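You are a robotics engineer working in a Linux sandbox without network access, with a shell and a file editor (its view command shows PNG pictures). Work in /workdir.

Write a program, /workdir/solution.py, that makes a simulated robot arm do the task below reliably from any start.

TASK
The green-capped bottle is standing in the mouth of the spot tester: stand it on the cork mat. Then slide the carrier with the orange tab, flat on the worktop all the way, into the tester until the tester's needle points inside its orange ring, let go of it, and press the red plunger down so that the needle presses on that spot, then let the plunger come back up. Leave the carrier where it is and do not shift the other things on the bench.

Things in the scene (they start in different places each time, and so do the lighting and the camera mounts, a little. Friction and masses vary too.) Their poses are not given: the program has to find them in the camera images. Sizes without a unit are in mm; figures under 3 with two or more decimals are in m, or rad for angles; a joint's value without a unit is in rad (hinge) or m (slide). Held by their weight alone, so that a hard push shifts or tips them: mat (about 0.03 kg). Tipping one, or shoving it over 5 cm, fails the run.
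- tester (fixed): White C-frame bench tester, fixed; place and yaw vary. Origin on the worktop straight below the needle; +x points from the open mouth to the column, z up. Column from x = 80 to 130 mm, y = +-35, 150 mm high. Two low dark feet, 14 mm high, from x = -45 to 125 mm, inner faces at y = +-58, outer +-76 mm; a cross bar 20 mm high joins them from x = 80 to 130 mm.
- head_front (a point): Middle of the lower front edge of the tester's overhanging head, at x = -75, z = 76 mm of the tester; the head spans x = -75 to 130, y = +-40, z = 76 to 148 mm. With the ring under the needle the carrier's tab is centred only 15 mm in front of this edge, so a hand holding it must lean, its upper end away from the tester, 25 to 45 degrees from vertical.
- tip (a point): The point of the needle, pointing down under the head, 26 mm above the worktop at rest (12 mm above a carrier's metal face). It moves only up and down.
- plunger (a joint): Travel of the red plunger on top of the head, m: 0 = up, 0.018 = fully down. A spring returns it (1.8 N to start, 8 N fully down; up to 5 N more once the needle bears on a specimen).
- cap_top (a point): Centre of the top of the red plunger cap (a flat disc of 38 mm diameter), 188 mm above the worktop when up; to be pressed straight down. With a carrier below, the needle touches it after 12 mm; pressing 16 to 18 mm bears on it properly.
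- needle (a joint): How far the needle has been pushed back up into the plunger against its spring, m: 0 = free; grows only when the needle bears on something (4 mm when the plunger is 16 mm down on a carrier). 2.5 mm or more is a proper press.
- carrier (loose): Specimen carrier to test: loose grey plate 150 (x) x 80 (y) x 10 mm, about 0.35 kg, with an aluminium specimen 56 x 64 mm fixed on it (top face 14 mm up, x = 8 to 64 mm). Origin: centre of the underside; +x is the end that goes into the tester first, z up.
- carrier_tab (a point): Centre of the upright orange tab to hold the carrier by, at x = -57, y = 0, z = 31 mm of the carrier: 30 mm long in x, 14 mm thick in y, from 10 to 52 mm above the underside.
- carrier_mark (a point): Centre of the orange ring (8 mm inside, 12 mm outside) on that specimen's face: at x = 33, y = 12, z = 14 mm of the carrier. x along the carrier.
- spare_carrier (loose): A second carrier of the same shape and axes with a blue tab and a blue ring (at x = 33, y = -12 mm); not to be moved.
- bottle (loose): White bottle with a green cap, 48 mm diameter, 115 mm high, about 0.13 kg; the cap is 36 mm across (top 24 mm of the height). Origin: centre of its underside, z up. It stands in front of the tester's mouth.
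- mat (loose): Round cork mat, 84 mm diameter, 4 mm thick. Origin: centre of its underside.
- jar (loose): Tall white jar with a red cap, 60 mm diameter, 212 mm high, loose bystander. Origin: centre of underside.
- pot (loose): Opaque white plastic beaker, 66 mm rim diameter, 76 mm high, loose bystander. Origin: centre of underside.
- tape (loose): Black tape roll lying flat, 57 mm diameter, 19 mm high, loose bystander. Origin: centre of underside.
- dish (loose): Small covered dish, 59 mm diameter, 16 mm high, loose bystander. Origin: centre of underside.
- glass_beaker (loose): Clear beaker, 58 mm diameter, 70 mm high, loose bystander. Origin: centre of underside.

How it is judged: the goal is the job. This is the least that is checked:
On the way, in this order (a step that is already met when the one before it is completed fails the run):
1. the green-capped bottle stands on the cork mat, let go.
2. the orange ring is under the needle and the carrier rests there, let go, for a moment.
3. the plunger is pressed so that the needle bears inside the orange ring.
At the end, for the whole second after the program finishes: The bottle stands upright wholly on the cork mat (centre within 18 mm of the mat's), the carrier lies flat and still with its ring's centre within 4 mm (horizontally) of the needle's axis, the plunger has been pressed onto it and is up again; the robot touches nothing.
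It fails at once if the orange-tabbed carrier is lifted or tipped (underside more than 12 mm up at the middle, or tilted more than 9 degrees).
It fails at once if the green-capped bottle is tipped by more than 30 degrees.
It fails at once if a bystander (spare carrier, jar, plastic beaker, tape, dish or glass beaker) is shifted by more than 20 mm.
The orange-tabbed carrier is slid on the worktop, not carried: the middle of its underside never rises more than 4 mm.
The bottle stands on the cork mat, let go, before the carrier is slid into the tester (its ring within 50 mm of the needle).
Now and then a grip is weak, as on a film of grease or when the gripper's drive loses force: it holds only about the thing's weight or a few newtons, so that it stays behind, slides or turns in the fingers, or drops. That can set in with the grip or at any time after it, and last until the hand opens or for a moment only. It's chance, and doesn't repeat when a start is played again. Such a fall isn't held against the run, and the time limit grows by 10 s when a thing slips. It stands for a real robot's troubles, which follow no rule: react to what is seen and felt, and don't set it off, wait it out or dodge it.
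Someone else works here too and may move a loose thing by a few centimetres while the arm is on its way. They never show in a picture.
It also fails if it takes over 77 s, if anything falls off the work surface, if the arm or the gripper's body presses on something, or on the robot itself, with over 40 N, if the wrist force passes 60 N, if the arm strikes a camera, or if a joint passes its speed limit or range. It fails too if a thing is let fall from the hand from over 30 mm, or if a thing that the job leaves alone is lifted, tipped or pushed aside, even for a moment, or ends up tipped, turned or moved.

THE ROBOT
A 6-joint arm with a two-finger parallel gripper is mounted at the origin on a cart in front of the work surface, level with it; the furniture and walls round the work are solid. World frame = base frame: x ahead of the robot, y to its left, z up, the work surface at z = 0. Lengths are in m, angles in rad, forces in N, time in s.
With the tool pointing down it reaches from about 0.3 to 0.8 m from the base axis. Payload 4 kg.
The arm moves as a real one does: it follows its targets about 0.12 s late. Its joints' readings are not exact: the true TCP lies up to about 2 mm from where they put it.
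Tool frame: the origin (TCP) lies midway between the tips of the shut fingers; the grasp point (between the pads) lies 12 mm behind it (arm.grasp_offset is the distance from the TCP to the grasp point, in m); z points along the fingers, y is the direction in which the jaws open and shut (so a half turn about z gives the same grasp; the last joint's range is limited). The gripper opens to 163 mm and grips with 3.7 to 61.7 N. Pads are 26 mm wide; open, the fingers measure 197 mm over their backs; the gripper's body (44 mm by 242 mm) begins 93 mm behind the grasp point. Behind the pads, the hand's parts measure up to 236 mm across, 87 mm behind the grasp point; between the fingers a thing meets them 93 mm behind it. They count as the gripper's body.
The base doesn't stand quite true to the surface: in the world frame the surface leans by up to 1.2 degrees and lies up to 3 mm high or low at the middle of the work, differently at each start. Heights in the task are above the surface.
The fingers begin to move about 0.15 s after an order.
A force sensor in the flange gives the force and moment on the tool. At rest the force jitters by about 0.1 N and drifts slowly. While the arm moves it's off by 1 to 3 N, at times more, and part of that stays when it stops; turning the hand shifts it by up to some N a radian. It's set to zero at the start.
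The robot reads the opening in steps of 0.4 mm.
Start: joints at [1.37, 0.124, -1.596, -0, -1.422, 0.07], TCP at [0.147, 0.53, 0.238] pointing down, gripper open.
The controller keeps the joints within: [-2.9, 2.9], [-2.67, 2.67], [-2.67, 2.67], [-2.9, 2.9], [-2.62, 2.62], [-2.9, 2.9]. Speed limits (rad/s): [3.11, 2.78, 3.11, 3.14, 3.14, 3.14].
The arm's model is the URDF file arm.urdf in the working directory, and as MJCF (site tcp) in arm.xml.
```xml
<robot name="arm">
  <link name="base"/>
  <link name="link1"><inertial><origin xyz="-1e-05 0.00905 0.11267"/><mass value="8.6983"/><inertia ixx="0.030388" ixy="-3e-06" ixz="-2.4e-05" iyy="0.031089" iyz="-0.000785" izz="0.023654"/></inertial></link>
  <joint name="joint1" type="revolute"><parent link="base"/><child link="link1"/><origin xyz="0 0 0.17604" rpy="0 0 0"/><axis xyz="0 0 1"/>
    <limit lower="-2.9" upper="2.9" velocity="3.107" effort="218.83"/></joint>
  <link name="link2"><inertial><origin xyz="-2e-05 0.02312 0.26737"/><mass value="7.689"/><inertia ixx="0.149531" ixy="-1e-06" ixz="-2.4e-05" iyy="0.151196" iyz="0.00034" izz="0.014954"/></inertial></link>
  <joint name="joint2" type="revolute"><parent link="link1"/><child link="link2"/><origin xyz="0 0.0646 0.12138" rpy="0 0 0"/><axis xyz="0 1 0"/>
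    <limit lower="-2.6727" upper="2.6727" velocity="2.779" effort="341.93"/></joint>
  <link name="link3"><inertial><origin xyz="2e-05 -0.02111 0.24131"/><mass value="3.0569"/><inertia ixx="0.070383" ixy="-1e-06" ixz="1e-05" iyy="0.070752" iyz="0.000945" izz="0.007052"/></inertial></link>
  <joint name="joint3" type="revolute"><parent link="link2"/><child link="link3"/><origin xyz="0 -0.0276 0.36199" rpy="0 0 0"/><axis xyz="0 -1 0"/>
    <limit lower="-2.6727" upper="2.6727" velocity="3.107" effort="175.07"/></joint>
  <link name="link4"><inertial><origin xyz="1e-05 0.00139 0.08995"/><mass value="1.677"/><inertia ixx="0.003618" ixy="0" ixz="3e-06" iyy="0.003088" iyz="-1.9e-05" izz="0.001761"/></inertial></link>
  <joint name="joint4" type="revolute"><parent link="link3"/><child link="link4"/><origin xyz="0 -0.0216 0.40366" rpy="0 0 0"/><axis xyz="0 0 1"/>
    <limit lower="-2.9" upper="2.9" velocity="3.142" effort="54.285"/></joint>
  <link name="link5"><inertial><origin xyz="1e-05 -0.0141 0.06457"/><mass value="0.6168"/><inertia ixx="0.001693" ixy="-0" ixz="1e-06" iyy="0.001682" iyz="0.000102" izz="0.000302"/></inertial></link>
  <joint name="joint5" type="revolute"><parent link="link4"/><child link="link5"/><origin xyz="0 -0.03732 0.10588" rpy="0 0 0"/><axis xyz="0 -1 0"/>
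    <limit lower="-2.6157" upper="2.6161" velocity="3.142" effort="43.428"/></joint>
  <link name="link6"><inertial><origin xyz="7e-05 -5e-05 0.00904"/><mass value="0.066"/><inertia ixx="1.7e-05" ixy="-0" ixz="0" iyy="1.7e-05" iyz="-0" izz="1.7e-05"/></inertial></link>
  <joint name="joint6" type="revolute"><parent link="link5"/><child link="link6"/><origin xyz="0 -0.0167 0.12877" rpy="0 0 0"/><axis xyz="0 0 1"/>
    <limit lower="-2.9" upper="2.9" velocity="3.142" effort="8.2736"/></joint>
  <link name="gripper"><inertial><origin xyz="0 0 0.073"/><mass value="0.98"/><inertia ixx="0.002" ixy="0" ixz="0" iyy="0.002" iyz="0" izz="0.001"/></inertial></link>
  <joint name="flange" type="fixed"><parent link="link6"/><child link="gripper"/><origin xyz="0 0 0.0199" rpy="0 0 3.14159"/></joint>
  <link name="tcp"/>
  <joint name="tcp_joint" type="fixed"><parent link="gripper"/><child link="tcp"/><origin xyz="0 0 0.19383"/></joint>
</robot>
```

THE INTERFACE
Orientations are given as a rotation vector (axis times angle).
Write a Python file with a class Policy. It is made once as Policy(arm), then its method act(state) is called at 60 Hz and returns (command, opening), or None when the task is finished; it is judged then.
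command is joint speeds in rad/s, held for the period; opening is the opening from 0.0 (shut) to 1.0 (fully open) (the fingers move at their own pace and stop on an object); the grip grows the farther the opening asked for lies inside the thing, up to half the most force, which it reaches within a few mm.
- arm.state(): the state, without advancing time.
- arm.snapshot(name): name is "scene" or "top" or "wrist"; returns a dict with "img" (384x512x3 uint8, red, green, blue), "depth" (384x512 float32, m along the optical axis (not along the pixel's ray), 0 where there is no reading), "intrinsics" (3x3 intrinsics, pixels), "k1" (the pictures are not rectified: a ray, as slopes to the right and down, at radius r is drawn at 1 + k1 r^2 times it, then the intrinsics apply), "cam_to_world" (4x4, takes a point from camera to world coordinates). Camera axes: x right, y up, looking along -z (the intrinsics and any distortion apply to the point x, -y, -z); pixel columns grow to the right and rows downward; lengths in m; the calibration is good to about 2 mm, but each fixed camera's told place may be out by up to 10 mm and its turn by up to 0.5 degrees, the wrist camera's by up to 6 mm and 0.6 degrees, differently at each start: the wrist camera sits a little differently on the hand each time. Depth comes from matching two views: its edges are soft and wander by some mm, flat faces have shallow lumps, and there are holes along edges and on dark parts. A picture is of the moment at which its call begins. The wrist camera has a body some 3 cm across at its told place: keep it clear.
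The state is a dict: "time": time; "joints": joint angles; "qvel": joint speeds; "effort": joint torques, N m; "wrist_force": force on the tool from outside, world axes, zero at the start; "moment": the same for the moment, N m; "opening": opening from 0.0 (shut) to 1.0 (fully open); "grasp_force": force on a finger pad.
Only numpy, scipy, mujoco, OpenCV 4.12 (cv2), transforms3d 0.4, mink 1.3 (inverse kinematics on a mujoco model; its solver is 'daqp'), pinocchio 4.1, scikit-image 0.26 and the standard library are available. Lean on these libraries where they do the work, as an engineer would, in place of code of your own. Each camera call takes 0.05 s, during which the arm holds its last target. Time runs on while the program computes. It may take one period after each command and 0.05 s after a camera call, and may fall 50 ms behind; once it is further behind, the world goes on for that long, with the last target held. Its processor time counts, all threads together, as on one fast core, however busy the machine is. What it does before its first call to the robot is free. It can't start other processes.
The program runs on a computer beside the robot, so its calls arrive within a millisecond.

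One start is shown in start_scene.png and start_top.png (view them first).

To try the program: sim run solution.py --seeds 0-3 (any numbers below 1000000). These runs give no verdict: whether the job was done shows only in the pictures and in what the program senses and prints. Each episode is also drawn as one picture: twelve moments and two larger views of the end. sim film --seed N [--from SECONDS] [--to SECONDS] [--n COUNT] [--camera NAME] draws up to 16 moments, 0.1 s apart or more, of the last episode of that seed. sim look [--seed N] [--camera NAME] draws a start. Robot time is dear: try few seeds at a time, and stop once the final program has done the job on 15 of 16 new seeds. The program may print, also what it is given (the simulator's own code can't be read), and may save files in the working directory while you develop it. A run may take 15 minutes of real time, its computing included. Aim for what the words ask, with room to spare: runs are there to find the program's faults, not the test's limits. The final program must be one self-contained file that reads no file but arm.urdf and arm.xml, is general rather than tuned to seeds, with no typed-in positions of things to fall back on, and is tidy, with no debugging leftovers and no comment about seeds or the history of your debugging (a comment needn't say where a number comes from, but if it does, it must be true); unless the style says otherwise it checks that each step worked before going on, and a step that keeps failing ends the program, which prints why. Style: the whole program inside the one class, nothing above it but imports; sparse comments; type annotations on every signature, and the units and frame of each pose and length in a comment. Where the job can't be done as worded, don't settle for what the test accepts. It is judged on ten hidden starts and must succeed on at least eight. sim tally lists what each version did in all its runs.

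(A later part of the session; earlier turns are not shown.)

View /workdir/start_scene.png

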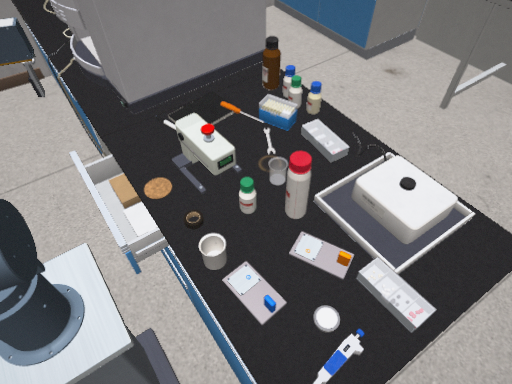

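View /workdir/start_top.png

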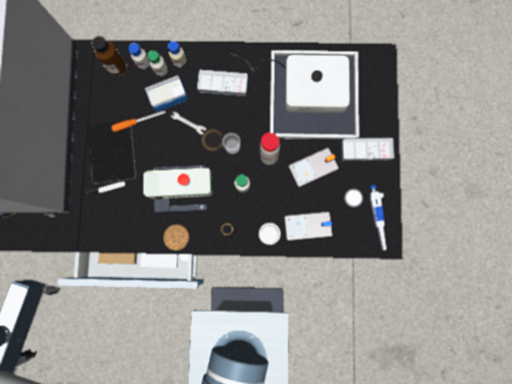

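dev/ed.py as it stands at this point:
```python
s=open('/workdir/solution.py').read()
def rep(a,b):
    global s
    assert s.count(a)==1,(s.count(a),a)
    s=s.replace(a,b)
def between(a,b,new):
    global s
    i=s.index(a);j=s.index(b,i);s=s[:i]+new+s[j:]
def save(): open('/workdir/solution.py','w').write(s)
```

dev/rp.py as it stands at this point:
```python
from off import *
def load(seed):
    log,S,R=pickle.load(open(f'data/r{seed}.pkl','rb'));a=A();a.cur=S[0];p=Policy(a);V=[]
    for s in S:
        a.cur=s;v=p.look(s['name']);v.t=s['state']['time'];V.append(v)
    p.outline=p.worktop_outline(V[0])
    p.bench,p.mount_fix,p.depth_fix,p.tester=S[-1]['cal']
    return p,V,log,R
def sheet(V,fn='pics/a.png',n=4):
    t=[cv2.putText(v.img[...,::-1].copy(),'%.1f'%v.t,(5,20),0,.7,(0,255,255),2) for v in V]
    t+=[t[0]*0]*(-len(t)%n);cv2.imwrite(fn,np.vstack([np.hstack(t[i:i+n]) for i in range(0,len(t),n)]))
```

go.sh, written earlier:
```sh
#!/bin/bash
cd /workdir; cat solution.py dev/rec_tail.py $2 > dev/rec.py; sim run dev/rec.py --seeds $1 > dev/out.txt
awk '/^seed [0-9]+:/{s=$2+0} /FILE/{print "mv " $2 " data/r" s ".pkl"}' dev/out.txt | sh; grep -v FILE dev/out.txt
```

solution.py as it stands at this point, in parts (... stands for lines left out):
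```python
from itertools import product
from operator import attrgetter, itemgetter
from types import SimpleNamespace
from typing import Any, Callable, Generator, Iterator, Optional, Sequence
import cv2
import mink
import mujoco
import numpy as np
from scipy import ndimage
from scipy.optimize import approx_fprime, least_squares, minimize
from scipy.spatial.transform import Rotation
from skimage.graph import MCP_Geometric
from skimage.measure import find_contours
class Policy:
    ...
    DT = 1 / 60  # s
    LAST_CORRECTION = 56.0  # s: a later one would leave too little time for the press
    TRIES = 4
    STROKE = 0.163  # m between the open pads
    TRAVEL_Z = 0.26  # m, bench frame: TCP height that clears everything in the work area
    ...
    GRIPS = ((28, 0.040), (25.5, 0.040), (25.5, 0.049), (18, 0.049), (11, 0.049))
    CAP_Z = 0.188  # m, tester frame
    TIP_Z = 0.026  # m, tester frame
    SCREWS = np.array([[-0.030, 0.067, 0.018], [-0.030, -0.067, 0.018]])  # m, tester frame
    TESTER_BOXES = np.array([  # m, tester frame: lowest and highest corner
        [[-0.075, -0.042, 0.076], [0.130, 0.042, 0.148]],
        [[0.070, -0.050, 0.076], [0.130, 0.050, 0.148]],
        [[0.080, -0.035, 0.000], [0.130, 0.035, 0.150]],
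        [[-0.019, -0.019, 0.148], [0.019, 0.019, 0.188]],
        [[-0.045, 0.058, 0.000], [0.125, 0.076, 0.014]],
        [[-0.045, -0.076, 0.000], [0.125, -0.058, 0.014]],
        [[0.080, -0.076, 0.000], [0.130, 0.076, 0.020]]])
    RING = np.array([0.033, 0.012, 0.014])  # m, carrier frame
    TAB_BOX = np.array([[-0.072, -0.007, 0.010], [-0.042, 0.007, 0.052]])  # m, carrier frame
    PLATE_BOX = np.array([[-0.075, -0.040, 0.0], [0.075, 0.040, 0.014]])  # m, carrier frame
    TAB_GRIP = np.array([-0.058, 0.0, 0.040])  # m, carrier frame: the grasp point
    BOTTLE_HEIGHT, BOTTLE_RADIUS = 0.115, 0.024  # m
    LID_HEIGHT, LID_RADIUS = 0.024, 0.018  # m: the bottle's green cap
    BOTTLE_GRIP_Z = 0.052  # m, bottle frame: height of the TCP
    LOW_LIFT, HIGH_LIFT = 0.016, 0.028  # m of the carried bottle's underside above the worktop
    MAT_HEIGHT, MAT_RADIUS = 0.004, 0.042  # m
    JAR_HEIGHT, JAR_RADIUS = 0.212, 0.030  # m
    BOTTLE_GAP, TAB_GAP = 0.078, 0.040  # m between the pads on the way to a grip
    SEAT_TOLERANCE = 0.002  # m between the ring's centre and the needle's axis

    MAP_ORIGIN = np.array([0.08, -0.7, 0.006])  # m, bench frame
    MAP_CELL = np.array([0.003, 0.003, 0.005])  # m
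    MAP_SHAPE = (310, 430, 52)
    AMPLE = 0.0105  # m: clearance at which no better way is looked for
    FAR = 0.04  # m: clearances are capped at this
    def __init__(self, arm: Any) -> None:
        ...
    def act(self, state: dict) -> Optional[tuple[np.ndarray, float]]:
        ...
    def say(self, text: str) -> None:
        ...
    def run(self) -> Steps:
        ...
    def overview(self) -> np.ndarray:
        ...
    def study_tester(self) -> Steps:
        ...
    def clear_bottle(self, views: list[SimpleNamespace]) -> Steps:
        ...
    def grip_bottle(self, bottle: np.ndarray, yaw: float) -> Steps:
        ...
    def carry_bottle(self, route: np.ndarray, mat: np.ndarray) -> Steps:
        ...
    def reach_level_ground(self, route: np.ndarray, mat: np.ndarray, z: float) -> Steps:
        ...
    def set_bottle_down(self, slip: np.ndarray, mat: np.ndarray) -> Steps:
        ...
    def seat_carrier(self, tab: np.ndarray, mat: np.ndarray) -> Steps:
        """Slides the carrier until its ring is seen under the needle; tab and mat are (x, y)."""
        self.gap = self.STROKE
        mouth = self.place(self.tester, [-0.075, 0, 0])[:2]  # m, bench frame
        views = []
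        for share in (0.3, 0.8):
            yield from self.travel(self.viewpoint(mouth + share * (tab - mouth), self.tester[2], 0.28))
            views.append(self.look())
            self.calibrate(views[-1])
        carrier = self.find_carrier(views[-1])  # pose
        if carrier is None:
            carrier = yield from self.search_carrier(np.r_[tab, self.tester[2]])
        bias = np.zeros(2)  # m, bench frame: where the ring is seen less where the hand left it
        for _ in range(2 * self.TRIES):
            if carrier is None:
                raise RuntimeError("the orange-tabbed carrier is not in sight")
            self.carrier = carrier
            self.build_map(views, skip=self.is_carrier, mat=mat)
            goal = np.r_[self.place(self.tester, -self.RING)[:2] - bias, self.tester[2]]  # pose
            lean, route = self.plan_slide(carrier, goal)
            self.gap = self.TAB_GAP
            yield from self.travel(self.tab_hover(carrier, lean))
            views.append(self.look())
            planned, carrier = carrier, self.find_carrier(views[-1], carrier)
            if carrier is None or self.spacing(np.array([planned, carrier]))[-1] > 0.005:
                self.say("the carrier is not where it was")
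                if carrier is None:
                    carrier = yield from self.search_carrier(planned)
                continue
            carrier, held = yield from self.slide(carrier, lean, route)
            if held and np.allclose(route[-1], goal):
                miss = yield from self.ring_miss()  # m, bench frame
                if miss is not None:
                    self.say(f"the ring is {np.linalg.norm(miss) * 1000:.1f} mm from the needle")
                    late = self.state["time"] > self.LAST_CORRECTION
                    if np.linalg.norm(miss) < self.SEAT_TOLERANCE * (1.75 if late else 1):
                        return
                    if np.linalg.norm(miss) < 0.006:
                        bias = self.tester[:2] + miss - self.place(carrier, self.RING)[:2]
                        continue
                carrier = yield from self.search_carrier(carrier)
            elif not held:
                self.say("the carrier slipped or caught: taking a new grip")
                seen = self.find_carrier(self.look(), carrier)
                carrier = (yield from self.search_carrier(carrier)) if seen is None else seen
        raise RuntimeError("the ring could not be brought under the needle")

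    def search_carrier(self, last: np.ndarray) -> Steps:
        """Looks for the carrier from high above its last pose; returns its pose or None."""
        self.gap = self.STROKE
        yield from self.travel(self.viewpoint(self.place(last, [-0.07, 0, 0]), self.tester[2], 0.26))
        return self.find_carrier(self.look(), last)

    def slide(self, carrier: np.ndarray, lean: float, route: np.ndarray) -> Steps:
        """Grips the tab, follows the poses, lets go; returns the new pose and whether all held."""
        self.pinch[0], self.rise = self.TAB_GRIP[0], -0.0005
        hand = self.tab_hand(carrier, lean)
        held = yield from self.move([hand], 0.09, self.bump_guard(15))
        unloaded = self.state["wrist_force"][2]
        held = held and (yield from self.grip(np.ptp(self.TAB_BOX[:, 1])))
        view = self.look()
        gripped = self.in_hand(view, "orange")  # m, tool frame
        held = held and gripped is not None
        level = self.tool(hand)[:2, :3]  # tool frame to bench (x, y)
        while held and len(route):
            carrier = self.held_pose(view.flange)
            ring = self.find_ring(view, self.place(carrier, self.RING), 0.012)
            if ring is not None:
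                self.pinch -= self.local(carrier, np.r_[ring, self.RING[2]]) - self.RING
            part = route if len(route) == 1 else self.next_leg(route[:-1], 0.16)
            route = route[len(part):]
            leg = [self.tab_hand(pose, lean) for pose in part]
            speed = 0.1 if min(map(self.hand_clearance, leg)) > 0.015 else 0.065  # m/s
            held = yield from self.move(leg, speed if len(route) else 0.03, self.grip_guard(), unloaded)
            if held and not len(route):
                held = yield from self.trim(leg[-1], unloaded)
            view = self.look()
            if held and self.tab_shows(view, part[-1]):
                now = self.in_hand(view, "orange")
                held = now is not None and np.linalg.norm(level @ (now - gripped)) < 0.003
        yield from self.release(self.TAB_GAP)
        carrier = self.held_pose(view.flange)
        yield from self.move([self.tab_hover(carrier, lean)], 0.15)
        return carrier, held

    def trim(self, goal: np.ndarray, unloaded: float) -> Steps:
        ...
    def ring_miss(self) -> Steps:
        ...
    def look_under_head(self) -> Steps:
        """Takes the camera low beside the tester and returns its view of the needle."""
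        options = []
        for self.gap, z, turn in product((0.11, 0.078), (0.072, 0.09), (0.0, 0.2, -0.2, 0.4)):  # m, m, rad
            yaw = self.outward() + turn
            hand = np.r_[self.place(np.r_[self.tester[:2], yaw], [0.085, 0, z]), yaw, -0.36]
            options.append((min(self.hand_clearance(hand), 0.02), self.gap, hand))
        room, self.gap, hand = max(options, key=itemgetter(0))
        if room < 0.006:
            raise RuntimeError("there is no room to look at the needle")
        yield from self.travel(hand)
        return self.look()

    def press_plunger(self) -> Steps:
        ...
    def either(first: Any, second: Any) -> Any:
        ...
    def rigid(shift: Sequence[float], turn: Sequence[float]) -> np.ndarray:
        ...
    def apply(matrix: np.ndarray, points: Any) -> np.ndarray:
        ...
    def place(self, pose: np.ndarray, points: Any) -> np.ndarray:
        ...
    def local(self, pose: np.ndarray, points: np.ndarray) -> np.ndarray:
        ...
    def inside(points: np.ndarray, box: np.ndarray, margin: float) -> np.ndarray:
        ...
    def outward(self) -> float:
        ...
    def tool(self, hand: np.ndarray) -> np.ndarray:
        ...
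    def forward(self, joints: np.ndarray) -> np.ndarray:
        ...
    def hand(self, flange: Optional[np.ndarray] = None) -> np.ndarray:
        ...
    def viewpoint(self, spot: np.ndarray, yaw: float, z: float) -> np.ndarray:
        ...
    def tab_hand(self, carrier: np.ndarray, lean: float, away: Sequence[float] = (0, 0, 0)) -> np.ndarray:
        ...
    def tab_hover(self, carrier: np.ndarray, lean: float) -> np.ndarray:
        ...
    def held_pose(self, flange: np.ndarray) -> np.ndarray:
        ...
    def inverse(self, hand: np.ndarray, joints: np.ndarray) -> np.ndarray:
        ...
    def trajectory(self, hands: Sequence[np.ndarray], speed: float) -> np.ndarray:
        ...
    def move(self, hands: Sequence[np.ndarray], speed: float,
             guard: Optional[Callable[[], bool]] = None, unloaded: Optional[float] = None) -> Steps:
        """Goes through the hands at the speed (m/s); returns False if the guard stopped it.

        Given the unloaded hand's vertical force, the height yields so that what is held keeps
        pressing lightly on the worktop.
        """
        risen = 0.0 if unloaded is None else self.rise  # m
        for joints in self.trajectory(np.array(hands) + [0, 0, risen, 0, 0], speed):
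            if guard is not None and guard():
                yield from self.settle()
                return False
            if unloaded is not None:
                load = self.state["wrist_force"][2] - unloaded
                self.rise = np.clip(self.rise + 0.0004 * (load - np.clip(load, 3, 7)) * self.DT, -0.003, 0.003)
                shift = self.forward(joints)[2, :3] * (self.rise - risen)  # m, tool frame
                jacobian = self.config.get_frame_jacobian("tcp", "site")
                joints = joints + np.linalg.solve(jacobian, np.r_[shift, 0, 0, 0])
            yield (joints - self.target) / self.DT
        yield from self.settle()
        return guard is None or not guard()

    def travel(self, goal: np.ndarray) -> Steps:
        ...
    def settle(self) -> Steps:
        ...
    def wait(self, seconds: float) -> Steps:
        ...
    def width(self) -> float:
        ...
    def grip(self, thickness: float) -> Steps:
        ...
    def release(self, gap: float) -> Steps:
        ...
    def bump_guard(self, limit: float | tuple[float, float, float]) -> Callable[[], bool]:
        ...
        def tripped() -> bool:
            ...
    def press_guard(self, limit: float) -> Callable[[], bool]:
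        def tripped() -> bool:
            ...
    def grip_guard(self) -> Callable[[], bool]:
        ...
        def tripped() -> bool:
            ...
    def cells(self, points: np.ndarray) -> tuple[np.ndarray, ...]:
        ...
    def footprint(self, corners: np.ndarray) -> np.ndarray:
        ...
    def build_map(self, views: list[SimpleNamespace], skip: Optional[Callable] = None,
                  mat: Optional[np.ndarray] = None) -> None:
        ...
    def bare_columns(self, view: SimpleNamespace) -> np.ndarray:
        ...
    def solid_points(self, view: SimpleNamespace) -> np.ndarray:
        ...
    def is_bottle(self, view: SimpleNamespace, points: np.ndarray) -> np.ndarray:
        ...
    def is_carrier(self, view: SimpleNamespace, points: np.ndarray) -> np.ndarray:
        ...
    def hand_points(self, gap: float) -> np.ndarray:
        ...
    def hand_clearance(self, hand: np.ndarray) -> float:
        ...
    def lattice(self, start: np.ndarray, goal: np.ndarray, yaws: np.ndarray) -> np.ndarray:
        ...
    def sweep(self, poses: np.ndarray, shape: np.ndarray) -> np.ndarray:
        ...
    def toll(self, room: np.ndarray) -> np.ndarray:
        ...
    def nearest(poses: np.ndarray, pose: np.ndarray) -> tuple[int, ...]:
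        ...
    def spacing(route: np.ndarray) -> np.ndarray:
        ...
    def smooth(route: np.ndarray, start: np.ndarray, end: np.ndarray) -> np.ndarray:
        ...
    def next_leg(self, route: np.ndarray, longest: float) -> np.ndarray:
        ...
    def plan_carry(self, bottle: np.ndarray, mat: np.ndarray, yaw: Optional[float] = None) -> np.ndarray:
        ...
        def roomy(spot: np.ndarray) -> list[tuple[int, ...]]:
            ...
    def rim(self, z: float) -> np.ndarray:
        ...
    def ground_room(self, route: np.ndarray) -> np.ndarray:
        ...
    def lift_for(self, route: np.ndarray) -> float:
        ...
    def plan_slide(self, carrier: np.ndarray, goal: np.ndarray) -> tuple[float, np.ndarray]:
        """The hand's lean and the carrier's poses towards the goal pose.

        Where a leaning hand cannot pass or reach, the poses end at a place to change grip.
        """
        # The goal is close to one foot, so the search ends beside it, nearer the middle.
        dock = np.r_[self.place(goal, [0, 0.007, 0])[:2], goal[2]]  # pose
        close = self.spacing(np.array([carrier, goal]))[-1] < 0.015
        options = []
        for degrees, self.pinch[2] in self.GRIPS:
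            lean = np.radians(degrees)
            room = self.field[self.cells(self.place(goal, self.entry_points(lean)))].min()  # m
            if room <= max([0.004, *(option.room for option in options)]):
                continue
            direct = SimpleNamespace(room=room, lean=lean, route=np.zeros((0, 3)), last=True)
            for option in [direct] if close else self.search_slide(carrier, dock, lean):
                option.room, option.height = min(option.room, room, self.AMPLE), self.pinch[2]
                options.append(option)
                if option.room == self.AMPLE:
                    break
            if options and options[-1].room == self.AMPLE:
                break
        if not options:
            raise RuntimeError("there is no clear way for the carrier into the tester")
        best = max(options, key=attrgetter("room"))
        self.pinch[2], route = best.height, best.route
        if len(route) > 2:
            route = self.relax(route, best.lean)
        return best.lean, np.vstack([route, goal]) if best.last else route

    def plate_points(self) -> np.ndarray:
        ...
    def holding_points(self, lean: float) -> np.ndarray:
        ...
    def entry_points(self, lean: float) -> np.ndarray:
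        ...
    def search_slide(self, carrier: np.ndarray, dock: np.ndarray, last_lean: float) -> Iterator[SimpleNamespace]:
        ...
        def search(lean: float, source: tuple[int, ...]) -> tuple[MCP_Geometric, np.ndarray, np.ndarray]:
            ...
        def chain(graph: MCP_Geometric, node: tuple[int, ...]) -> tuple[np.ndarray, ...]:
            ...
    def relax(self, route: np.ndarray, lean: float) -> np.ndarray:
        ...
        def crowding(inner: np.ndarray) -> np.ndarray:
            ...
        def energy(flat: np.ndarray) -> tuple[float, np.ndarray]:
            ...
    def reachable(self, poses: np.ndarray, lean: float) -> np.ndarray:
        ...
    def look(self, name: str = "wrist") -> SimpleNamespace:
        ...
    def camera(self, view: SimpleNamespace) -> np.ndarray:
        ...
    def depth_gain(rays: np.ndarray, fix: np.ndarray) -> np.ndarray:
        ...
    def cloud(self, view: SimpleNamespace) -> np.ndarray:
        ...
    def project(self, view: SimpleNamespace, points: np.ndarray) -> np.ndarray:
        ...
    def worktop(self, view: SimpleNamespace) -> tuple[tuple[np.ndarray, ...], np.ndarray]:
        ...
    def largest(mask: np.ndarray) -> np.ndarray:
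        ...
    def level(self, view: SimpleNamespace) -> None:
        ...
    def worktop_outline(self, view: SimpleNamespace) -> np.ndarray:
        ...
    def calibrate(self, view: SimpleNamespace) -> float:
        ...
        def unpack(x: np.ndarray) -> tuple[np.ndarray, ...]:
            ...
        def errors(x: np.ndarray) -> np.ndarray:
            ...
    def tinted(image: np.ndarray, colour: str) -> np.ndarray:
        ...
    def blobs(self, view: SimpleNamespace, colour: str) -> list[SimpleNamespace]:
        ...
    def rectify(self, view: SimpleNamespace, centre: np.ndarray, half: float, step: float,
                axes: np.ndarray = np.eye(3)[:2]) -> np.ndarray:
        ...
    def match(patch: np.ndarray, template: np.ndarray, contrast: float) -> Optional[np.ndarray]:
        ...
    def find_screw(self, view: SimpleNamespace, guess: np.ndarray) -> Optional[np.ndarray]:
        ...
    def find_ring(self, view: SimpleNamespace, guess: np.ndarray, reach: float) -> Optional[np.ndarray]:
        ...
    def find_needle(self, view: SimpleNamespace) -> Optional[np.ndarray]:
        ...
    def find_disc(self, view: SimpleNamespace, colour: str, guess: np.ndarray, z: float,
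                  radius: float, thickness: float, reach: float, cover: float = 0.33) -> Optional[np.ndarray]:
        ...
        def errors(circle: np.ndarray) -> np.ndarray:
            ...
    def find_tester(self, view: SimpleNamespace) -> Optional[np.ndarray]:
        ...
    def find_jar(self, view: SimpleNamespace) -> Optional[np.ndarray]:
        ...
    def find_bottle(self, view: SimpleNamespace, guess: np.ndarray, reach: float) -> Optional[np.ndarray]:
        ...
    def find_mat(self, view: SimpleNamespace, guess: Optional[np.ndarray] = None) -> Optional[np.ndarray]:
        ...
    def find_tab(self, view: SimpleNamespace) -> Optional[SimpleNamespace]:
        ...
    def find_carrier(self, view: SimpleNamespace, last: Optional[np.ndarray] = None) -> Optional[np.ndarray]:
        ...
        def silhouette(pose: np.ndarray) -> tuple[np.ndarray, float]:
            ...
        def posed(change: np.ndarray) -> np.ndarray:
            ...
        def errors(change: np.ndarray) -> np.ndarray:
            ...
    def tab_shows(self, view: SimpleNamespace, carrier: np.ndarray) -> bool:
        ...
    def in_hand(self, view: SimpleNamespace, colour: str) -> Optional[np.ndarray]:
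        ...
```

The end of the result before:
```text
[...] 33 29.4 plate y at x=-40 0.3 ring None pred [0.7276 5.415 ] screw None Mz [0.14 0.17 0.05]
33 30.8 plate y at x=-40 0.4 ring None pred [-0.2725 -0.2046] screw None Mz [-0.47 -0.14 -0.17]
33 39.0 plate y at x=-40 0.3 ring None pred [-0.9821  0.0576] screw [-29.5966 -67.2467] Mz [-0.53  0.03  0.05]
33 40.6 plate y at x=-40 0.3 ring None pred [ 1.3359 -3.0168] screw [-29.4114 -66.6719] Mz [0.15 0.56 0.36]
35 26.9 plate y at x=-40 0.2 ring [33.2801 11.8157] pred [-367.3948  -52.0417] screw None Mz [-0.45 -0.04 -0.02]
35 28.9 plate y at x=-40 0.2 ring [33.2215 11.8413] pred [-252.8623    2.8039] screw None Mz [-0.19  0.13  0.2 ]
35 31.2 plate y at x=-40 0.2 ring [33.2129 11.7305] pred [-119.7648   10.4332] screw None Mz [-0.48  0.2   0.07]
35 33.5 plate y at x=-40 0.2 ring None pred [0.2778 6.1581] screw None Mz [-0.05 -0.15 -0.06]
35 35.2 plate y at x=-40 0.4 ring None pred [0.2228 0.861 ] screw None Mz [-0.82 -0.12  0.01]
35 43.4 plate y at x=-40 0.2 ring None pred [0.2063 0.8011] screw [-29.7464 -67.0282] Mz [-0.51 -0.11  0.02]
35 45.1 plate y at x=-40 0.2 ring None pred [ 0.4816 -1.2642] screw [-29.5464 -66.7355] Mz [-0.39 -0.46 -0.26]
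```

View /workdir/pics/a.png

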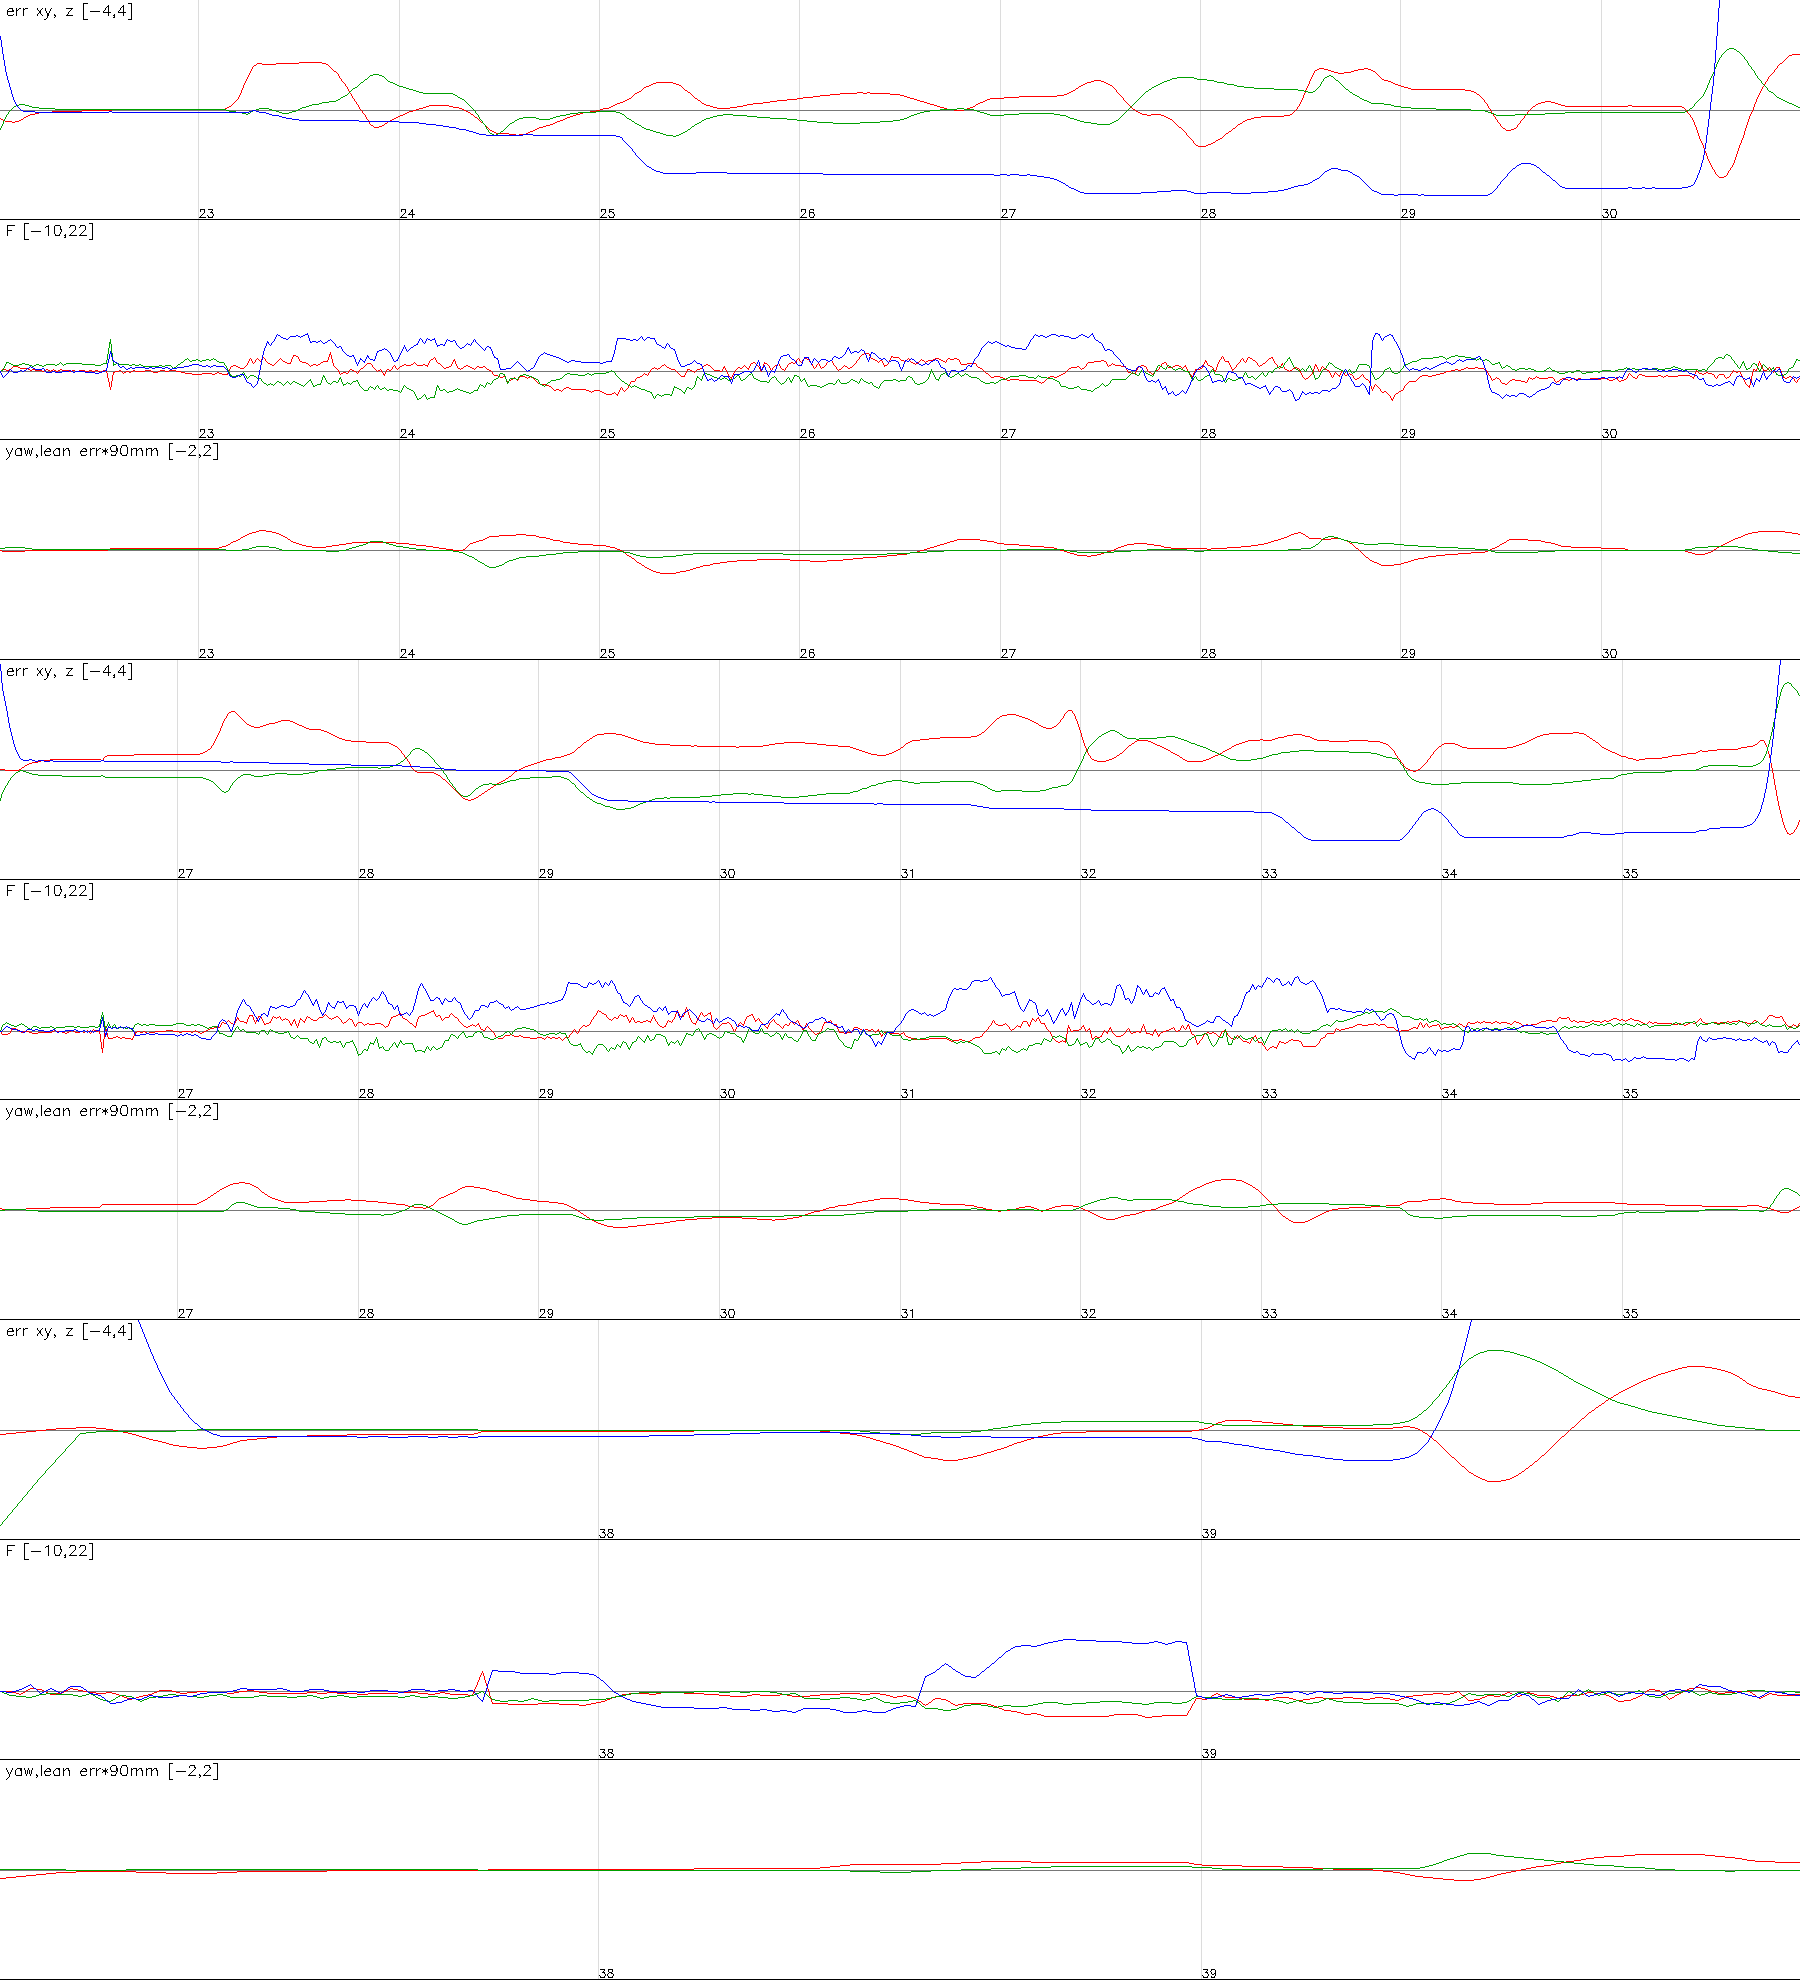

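```bash
cd /workdir; cat > dev/e8.py <<'E'
from ed import *
between("        bias = np.zeros(2)","    def search_carrier",'''        goal = np.r_[self.place(self.tester, -self.RING)[:2], self.tester[2]]  # pose
        miss = None  # m, bench frame: the ring less the needle, while that is known
        for _ in range(2 * self.TRIES):
            self.carrier = carrier
            self.build_map(views, skip=self.is_carrier, mat=mat)
            lean, route = self.plan_slide(carrier, goal)
            seating = np.allclose(route[-1], goal)
            self.gap = self.TAB_GAP
            yield from self.travel(self.tab_hover(carrier, lean))
            views.append(self.look())
            seen = self.find_carrier(views[-1], carrier)  # pose
            if seen is None or self.spacing(np.array([carrier, seen]))[-1] > 0.005:
                self.say("the carrier is not where it was")
                carrier, miss = (yield from self.search_carrier(carrier)), None
                continue
            if miss is not None:
                route = np.array([seen - np.r_[miss, 0]])
            carrier, held = yield from self.slide(seen, lean, route)
            miss = (yield from self.ring_miss()) if held and seating else None
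            if miss is not None:
                self.say(f"the ring is {np.linalg.norm(miss) * 1000:.1f} mm from the needle")
                late = self.state["time"] > self.LAST_CORRECTION
                if np.linalg.norm(miss) < (self.LATE_TOLERANCE if late else self.SEAT_TOLERANCE):
                    return
            elif not held:
                self.say("the carrier slipped or caught: taking a new grip")
                carrier = yield from self.search_carrier(carrier)
        raise RuntimeError("the ring could not be brought under the needle")

''')
between('''        """Looks for the carrier from high''',"    def slide(",'''        """Returns the carrier's pose, seen from here or else from high above its last pose."""
        carrier = self.find_carrier(self.look(), last)
        if carrier is None:
            yield from self.travel(self.viewpoint(self.place(last, [-0.07, 0, 0]), self.tester[2], self.TRAVEL_Z))
            yield from self.release(self.STROKE)
            carrier = self.find_carrier(self.look(), last)
        if carrier is None:
            raise RuntimeError("the orange-tabbed carrier is not in sight")
        return carrier

''')
rep("""        carrier = self.find_carrier(views[-1])  # pose
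        if carrier is None:
            carrier = yield from self.search_carrier(np.r_[tab, self.tester[2]])
""","""        carrier = yield from self.search_carrier(np.r_[tab, self.tester[2]])  # pose
""")
rep("    SEAT_TOLERANCE = 0.002  #","    SEAT_TOLERANCE, LATE_TOLERANCE = 0.0025, 0.0035  #")
rep("-0.003, 0.003)","-0.0045, 0.003)")
rep("for self.gap, z, turn in product((0.11, 0.078), (0.072, 0.09), (0.0, 0.2, -0.2, 0.4)):  # m, m, rad\n            yaw = self.outward() + turn",
    "for gap, z, turn in product((0.11, 0.078), (0.072, 0.09), (0.0, 0.2, -0.2, 0.4)):  # m, m, rad\n            self.gap, yaw = gap, self.outward() + turn")
rep("0.02), self.gap, hand))","0.02), gap, hand))")
rep("for degrees, self.pinch[2] in self.GRIPS:\n            lean = np.radians(degrees)","for degrees, height in self.GRIPS:\n            lean, self.pinch[2] = np.radians(degrees), height")
rep("self.AMPLE), self.pinch[2]","self.AMPLE), height")
save()
E
python dev/e8.py
cat > dev/inj.py <<'E'

Rec=Policy
class Policy(Rec):
    """fake grip loss: pads eased off from a time after the first bottle / tab grip until the hand opens"""
    def __init__(s,arm):
        super().__init__(arm);s.t0={};s.over=set();s.delay=None
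    def act(s,st):
        r=super().act(st)
        if r is None: return r
        for k,(g,loose) in enumerate(((.040,.0485),(.006,.0145))):
            if abs(s.gap-g)<1e-6 and k not in s.over:
                if s.delay is None: s.delay=np.random.default_rng(int(s.tester[0]*1e4)).uniform([2,1.5],[5.5,7]);s.say(f'INJECT {s.delay}')
                dt=st['time']-s.t0.setdefault(k,st['time'])-s.delay[k]
                if 0<dt<(.25,.6)[k]: return r[0],loose/.163
            elif k in s.t0: s.over.add(k)
        return r
E
dev/go.sh 30-33 dev/inj.py | grep -v "inhand\|cal \[\|drawn\|printed\|the ring is"
```

```text
seed 30: ran (19.79 s, 0.64 s of it while the program computed)
  peaks (forces smoothed over 0.04 s; joint_speed as a share of its limit): {'wrist_N': 2.17, 'joint_speed': 0.63}
    [  6.2 s] carry [0.521 0.001 0.884] -> [0.388 0.236 0.465] lift 0.028
    [  9.1 s] INJECT [2.84321768 4.1776108 ]
    [ 12.4 s] the grip on the bottle failed: setting it down
    [ 18.4 s] giving up: no upright green-capped bottle is in sight
seed 31: stopped at 56.33 s: the program stopped with an error, or used up its computing time (56.33 s, 1.82 s of it while the program computed)
  peaks (forces smoothed over 0.04 s; joint_speed as a share of its limit): {'wrist_N': 21.19, 'joint_speed': 0.63}; upsets: ['mat was moved 18 mm at 11.9 s']
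    Traceback (most recent call last):
      File "/workdir/dev/rec.py", line 1248, in act
        r=super().act(st)
      File "/workdir/dev/rec.py", line 1234, in act
        pickle.dump((s.log,s.shots,[((f*1000).astype(np.uint8),q) for f,q in s.routes]),open(fn,'wb'))
        ~~~~~~~~~~~^^^^^^^^^^^^^^^^^^^^^^^^^^^^^^^^^^^^^^^^^^^^^^^^^^^^^^^^^^^^^^^^^^^^^^^^^^^^^^^^^^^
    OSError: [Errno 27] File too large
    [  6.2 s] carry [ 0.575 -0.02   1.035] -> [0.383 0.212 0.825] lift 0.028
    [  8.9 s] INJECT [5.12437092 5.0430917 ]
    [ 13.4 s] carry [0.434 0.088 0.825] -> [0.383 0.23  0.79 ] lift 0.028
    [ 14.4 s] the grip on the bottle failed: setting it down
    [ 17.1 s] carry [ 0.43   0.128 -0.004] -> [ 0.383  0.23  -0.004] lift 0.016
    [ 26.4 s] the bottle stands 1.2 mm from the mat's centre
    [ 29.7 s] slide lean 0.31 [ 0.4649 -0.2405  2.0059] -> [0.5684 0.1011 1.5423]
    [ 39.8 s] the carrier slipped or caught: taking a new grip
    [ 39.8 s] slide lean 0.31 [0.5692 0.0099 1.8293] -> [0.5684 0.1011 1.5423]
    [ 49.5 s] needle [-0.1 -0.1] miss [0.1 1. ] pinch [-58.4   0.1  49. ] rise -0.5
    [ 55.2 s] pressed 16.8 mm with 17.1 N
    [ 56.3 s] done
seed 32: stopped at 53.63 s: the program stopped with an error, or used up its computing time (53.63 s, 1.34 s of it while the program computed)
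  peaks (forces smoothed over 0.04 s; joint_speed as a share of its limit): {'wrist_N': 20.14, 'joint_speed': 0.63}
    Traceback (most recent call last):
      File "/workdir/dev/rec.py", line 1248, in act
        r=super().act(st)
      File "/workdir/dev/rec.py", line 1234, in act
        pickle.dump((s.log,s.shots,[((f*1000).astype(np.uint8),q) for f,q in s.routes]),open(fn,'wb'))
        ~~~~~~~~~~~^^^^^^^^^^^^^^^^^^^^^^^^^^^^^^^^^^^^^^^^^^^^^^^^^^^^^^^^^^^^^^^^^^^^^^^^^^^^^^^^^^^
    OSError: [Errno 27] File too large
    [  6.0 s] carry [0.499 0.008 1.513] -> [0.711 0.049 1.513] lift 0.016
    [  8.6 s] INJECT [3.02051875 6.00779917]
    [ 12.2 s] the grip on the bottle failed: setting it down
    [ 14.9 s] carry [0.628 0.005 1.506] -> [0.711 0.049 1.506] lift 0.016
    [ 23.9 s] the bottle stands 0.8 mm from the mat's centre
    [ 26.6 s] slide lean 0.49 [ 0.6317 -0.2127  1.6093] -> [0.544  0.1258 1.4882]
    [ 37.4 s] the carrier slipped or caught: taking a new grip
    [ 37.4 s] slide lean 0.49 [0.5273 0.0985 1.4423] -> [0.544  0.1258 1.4882]
    [ 46.6 s] needle [-0. -0.] miss [-0.8  1. ] pinch [-58.    0.3  40. ] rise -1.1
    [ 52.5 s] pressed 15.9 mm with 19.7 N
    [ 53.6 s] done
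seed 33: stopped at 63.53 s: the program stopped with an error, or used up its computing time (63.53 s, 1.77 s of it while the program computed)
  peaks (forces smoothed over 0.04 s; joint_speed as a share of its limit): {'wrist_N': 16.85, 'joint_speed': 0.63}; upsets: ['mat was moved 18 mm at 3.3 s']
    Traceback (most recent call last):
      File "/workdir/dev/rec.py", line 1248, in act
        r=super().act(st)
      File "/workdir/dev/rec.py", line 1234, in act
        pickle.dump((s.log,s.shots,[((f*1000).astype(np.uint8),q) for f,q in s.routes]),open(fn,'wb'))
        ~~~~~~~~~~~^^^^^^^^^^^^^^^^^^^^^^^^^^^^^^^^^^^^^^^^^^^^^^^^^^^^^^^^^^^^^^^^^^^^^^^^^^^^^^^^^^^
    OSError: [Errno 27] File too large
    [  6.1 s] carry [0.534 0.002 1.496] -> [0.727 0.035 1.496] lift 0.016
    [  8.7 s] INJECT [4.42435086 3.03303048]
    [ 13.6 s] the grip on the bottle failed: setting it down
    [ 16.4 s] carry [0.712 0.016 1.502] -> [0.727 0.035 1.502] lift 0.016
    [ 23.8 s] the bottle stands 0.5 mm from the mat's centre
    [ 26.8 s] slide lean 0.45 [ 0.4377 -0.2309  1.1664] -> [0.5518 0.1252 1.463 ]
    [ 34.5 s] the carrier slipped or caught: taking a new grip
    [ 34.5 s] slide lean 0.45 [ 0.5105 -0.1008  1.1852] -> [0.5518 0.1252 1.463 ]
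    [ 47.0 s] needle [-0.1 -0.2] miss [-1.4  2.8] pinch [-58.2   0.3  40. ] rise -0.6
    [ 47.0 s] slide lean 0.45 [0.5518 0.1252 1.463 ] -> [0.5518 0.1252 1.463 ]
    [ 56.8 s] needle [-0.1 -0.2] miss [ 0.3 -0.9] pinch [-58.    0.3  40. ] rise -1.3
    [ 62.4 s] pressed 15.7 mm with 15.9 N
    [ 63.5 s] done
4 run
```

```bash
cd /workdir; sed -n 1,16p dev/out.txt; cat > dev/t.py <<'E'
from rp import *
p,V,log,R=load(30);sheet(V[5:],n=3)
for st,q,g in log[::4]:
    if 11.6<st['time']<15.5: print(round(st['time'],2),p.hand(fk(st['joints'])),round(st['opening']*163,1),round(st['grasp_force']),st['wrist_force'].round(1))
E
python dev/t.py
```

View /workdir/pics/a.png

```text
seed 30: ran (19.79 s, 0.64 s of it while the program computed)
  peaks (forces smoothed over 0.04 s; joint_speed as a share of its limit): {'wrist_N': 2.17, 'joint_speed': 0.63}
  printed:
    [  2.0 s] cal [0, 1, 2] 0.03 [0.5371 0.1551 1.5959] mount [0. 0. 0.] bench [ 0.0218 -0.0013  0.9998 -0.0185]
    [  3.9 s] cal [3] 0.09 [0.5375 0.1506 1.5874] mount [-0.   0.4  2.2] bench [ 0.0208 -0.0099  0.9997 -0.014 ]
    [  6.2 s] cal [0, 1, 2] 0.12 [0.5373 0.1523 1.5852] mount [-0.9  2.7  1.4] bench [ 0.0161 -0.0081  0.9998 -0.0129]
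    [  6.2 s] carry [0.521 0.001 0.884] -> [0.388 0.236 0.465] lift 0.028
    [  9.1 s] INJECT [2.84321768 4.1776108 ]
    [  9.7 s]   inhand [  4.2  -0.  -58.8] w 46.4 g 31 F [ 0.6  0.3 -1.2]
    [ 10.4 s]   inhand [  4.2  -0.  -58.7] w 46.4 g 31 F [ 0.3  0.3 -1.7]
    [ 11.6 s]   inhand [  4.2   0.  -58.7] w 46.4 g 31 F [ 1.  -0.4 -1.2]
    [ 12.4 s]   inhand [ 44.7  -3.1 -32.4] w 43.2 g 0 F [1.4 0.1 0. ]
    [ 12.4 s] the grip on the bottle failed: setting it down
    [ 18.4 s] giving up: no upright green-capped bottle is in sight
    FILE data/r_11818925627.pkl
seed 31: stopped at 56.33 s: the program stopped with an error, or used up its computing time (56.33 s, 1.82 s of it while the program computed)
11.64 [0.4657 0.0369 0.0806 0.6811 0.0007] 46.4 31 [ 0.6  0.1 -1.2]
11.71 [0.4658 0.037  0.0806 0.6811 0.0008] 46.4 31 [ 0.6  0.1 -0.9]
11.78 [0.4658 0.0375 0.0806 0.6805 0.0009] 46.4 31 [ 0.7  0.4 -1. ]
11.84 [0.4651 0.0392 0.0803 0.6784 0.0004] 46.4 31 [ 0.1 -0.3 -1.1]
11.91 [ 0.462   0.043   0.0795  0.6757 -0.0011] 46.4 31 [-0.   0.5 -2.1]
11.97 [ 0.4566  0.049   0.0789  0.6741 -0.0023] 46.4 31 [ 1.6  0.1 -1.7]
12.04 [ 0.4508  0.0564  0.0791  0.674  -0.0021] 46.4 31 [-0.7  0.6 -1.9]
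12.11 [ 0.446   0.0646  0.0798  0.6747 -0.0006] 47.8 0 [0.8 0.3 1. ]
12.18 [0.4429 0.0716 0.0807 0.6778 0.0015] 48.5 0 [0.5 1.3 0.3]
12.24 [0.4419 0.0748 0.0813 0.6789 0.0027] 48.5 0 [0.4 0.7 0.5]
12.31 [0.4418 0.0752 0.0813 0.6775 0.0027] 48.5 0 [1.2 0.1 0.3]
12.38 [0.4419 0.0751 0.0813 0.6768 0.0024] 43.2 0 [1.4 0.1 0. ]
12.49 [0.4416 0.075  0.0807 0.6764 0.0013] 40.4 0 [0.4 0.1 0.1]
12.56 [0.4415 0.075  0.0805 0.6764 0.001 ] 40.0 0 [ 0.6  0.2 -0.4]
12.62 [0.442  0.075  0.0804 0.6762 0.0021] 40.0 0 [ 0.5  0.4 -0.5]
12.69 [0.4426 0.0745 0.08   0.6777 0.005 ] 40.0 0 [0.4 1.2 0.7]
12.76 [0.4425 0.0743 0.0793 0.6782 0.0133] 40.0 0 [ 0.9  0.3 -0.2]
12.82 [0.4419 0.0744 0.0787 0.6775 0.0284] 40.0 0 [ 0.   1.4 -0.4]
12.89 [0.4414 0.0743 0.0788 0.6768 0.0489] 40.0 0 [1.  1.6 0.7]
12.96 [0.4412 0.0742 0.0794 0.6761 0.0728] 40.0 0 [ 0.5  1.2 -0.6]
13.03 [0.4412 0.0742 0.0802 0.6756 0.0978] 40.0 0 [ 1.5  1.2 -0.3]
13.09 [0.4414 0.0742 0.0807 0.6754 0.1226] 40.0 0 [ 0.3  1.9 -0. ]
13.16 [0.4416 0.0743 0.0808 0.6753 0.1467] 40.0 0 [ 0.6  1.4 -0.6]
13.22 [0.4415 0.0744 0.0806 0.6752 0.1702] 40.0 0 [0.5 0.6 0. ]
13.29 [0.4414 0.0744 0.0803 0.6751 0.1934] 40.0 0 [ 0.1  0.7 -0.1]
13.36 [0.4413 0.0744 0.0801 0.6752 0.2169] 40.0 0 [ 0.3  1.2 -0.5]
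13.43 [0.4412 0.0745 0.0801 0.6753 0.2406] 40.0 0 [0.1 1.7 0.4]
13.49 [0.4412 0.0745 0.0801 0.6753 0.2645] 40.0 0 [ 0.6  0.8 -0.1]
13.56 [0.4412 0.0745 0.0801 0.6754 0.2884] 40.0 0 [1.6 0.2 0. ]
13.62 [0.4412 0.0746 0.0801 0.6755 0.3122] 40.0 0 [ 1.6  0.7 -0.3]
13.69 [0.4412 0.0746 0.0801 0.6756 0.336 ] 40.0 0 [ 1.2  1.4 -0.5]
13.76 [0.4411 0.0747 0.0801 0.6757 0.3598] 40.0 0 [ 1.2  1.1 -0.2]
13.82 [0.4411 0.0747 0.0801 0.6757 0.3835] 40.0 0 [1.9 1.1 0.5]
13.89 [0.4411 0.0747 0.0801 0.6757 0.4073] 40.0 0 [0.8 0.8 0.5]
13.96 [0.441  0.0747 0.08   0.6758 0.431 ] 40.0 0 [0.  0.9 0.5]
14.03 [0.4409 0.0747 0.08   0.6759 0.4547] 40.0 0 [0.7 0.9 0.4]
14.09 [0.4408 0.0748 0.0799 0.6759 0.4784] 40.0 0 [ 0.4  0.5 -0.3]
14.16 [0.4408 0.0748 0.0799 0.6759 0.5021] 40.0 0 [ 0.8 -0.4  1. ]
14.22 [0.4408 0.0747 0.0799 0.6759 0.5257] 40.0 0 [1.1 0.4 0.9]
14.29 [0.4407 0.0747 0.0798 0.676  0.5493] 40.0 0 [ 0.6 -0.1  0.8]
14.36 [0.4405 0.0747 0.0797 0.676  0.5727] 40.0 0 [ 1.3  0.4 -0.3]
14.43 [0.4404 0.0747 0.0796 0.6756 0.596 ] 40.0 0 [1.4 0.7 1.3]
14.49 [0.4404 0.0745 0.0795 0.6746 0.6181] 40.0 0 [0.8 1.3 0.7]
14.56 [0.4405 0.074  0.0795 0.673  0.637 ] 40.0 0 [1.2 0.9 1.5]
14.62 [0.4407 0.0735 0.0795 0.6717 0.6509] 40.0 0 [1.2 1.1 1.5]
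14.69 [0.4409 0.0732 0.0797 0.6714 0.6592] 40.0 0 [1.  0.8 1.2]
14.76 [0.4412 0.0733 0.08   0.6724 0.6633] 40.0 0 [0.5 1.3 0.9]
14.82 [0.4415 0.0736 0.0803 0.6739 0.6651] 40.0 0 [0.5 1.8 0.7]
14.89 [0.4416 0.0738 0.0804 0.6746 0.6658] 40.0 0 [0.4 1.1 1.1]
14.96 [0.4416 0.0739 0.0804 0.6749 0.6661] 40.0 0 [0.5 1.  0.7]
15.03 [0.4416 0.0739 0.0804 0.6749 0.6662] 40.0 0 [0.4 1.  0.7]
15.09 [0.4416 0.074  0.0804 0.675  0.6663] 40.0 0 [0.5 1.1 0.7]
15.16 [0.4417 0.074  0.0804 0.6752 0.6664] 40.0 0 [0.5 0.8 0.5]
15.22 [0.4416 0.0741 0.0802 0.6754 0.6665] 40.0 0 [0.5 0.8 0.5]
15.29 [0.4416 0.0742 0.0798 0.6754 0.6664] 40.0 0 [0.2 0.3 0.6]
15.36 [0.4415 0.0743 0.0791 0.6752 0.666 ] 40.0 0 [0.5 0.2 0.9]
15.43 [0.4414 0.0744 0.0783 0.6751 0.6656] 40.0 0 [-0.  -0.   0.4]
15.49 [0.4413 0.0745 0.0777 0.6751 0.6654] 40.0 0 [-0.1  0.1 -0.2]
```

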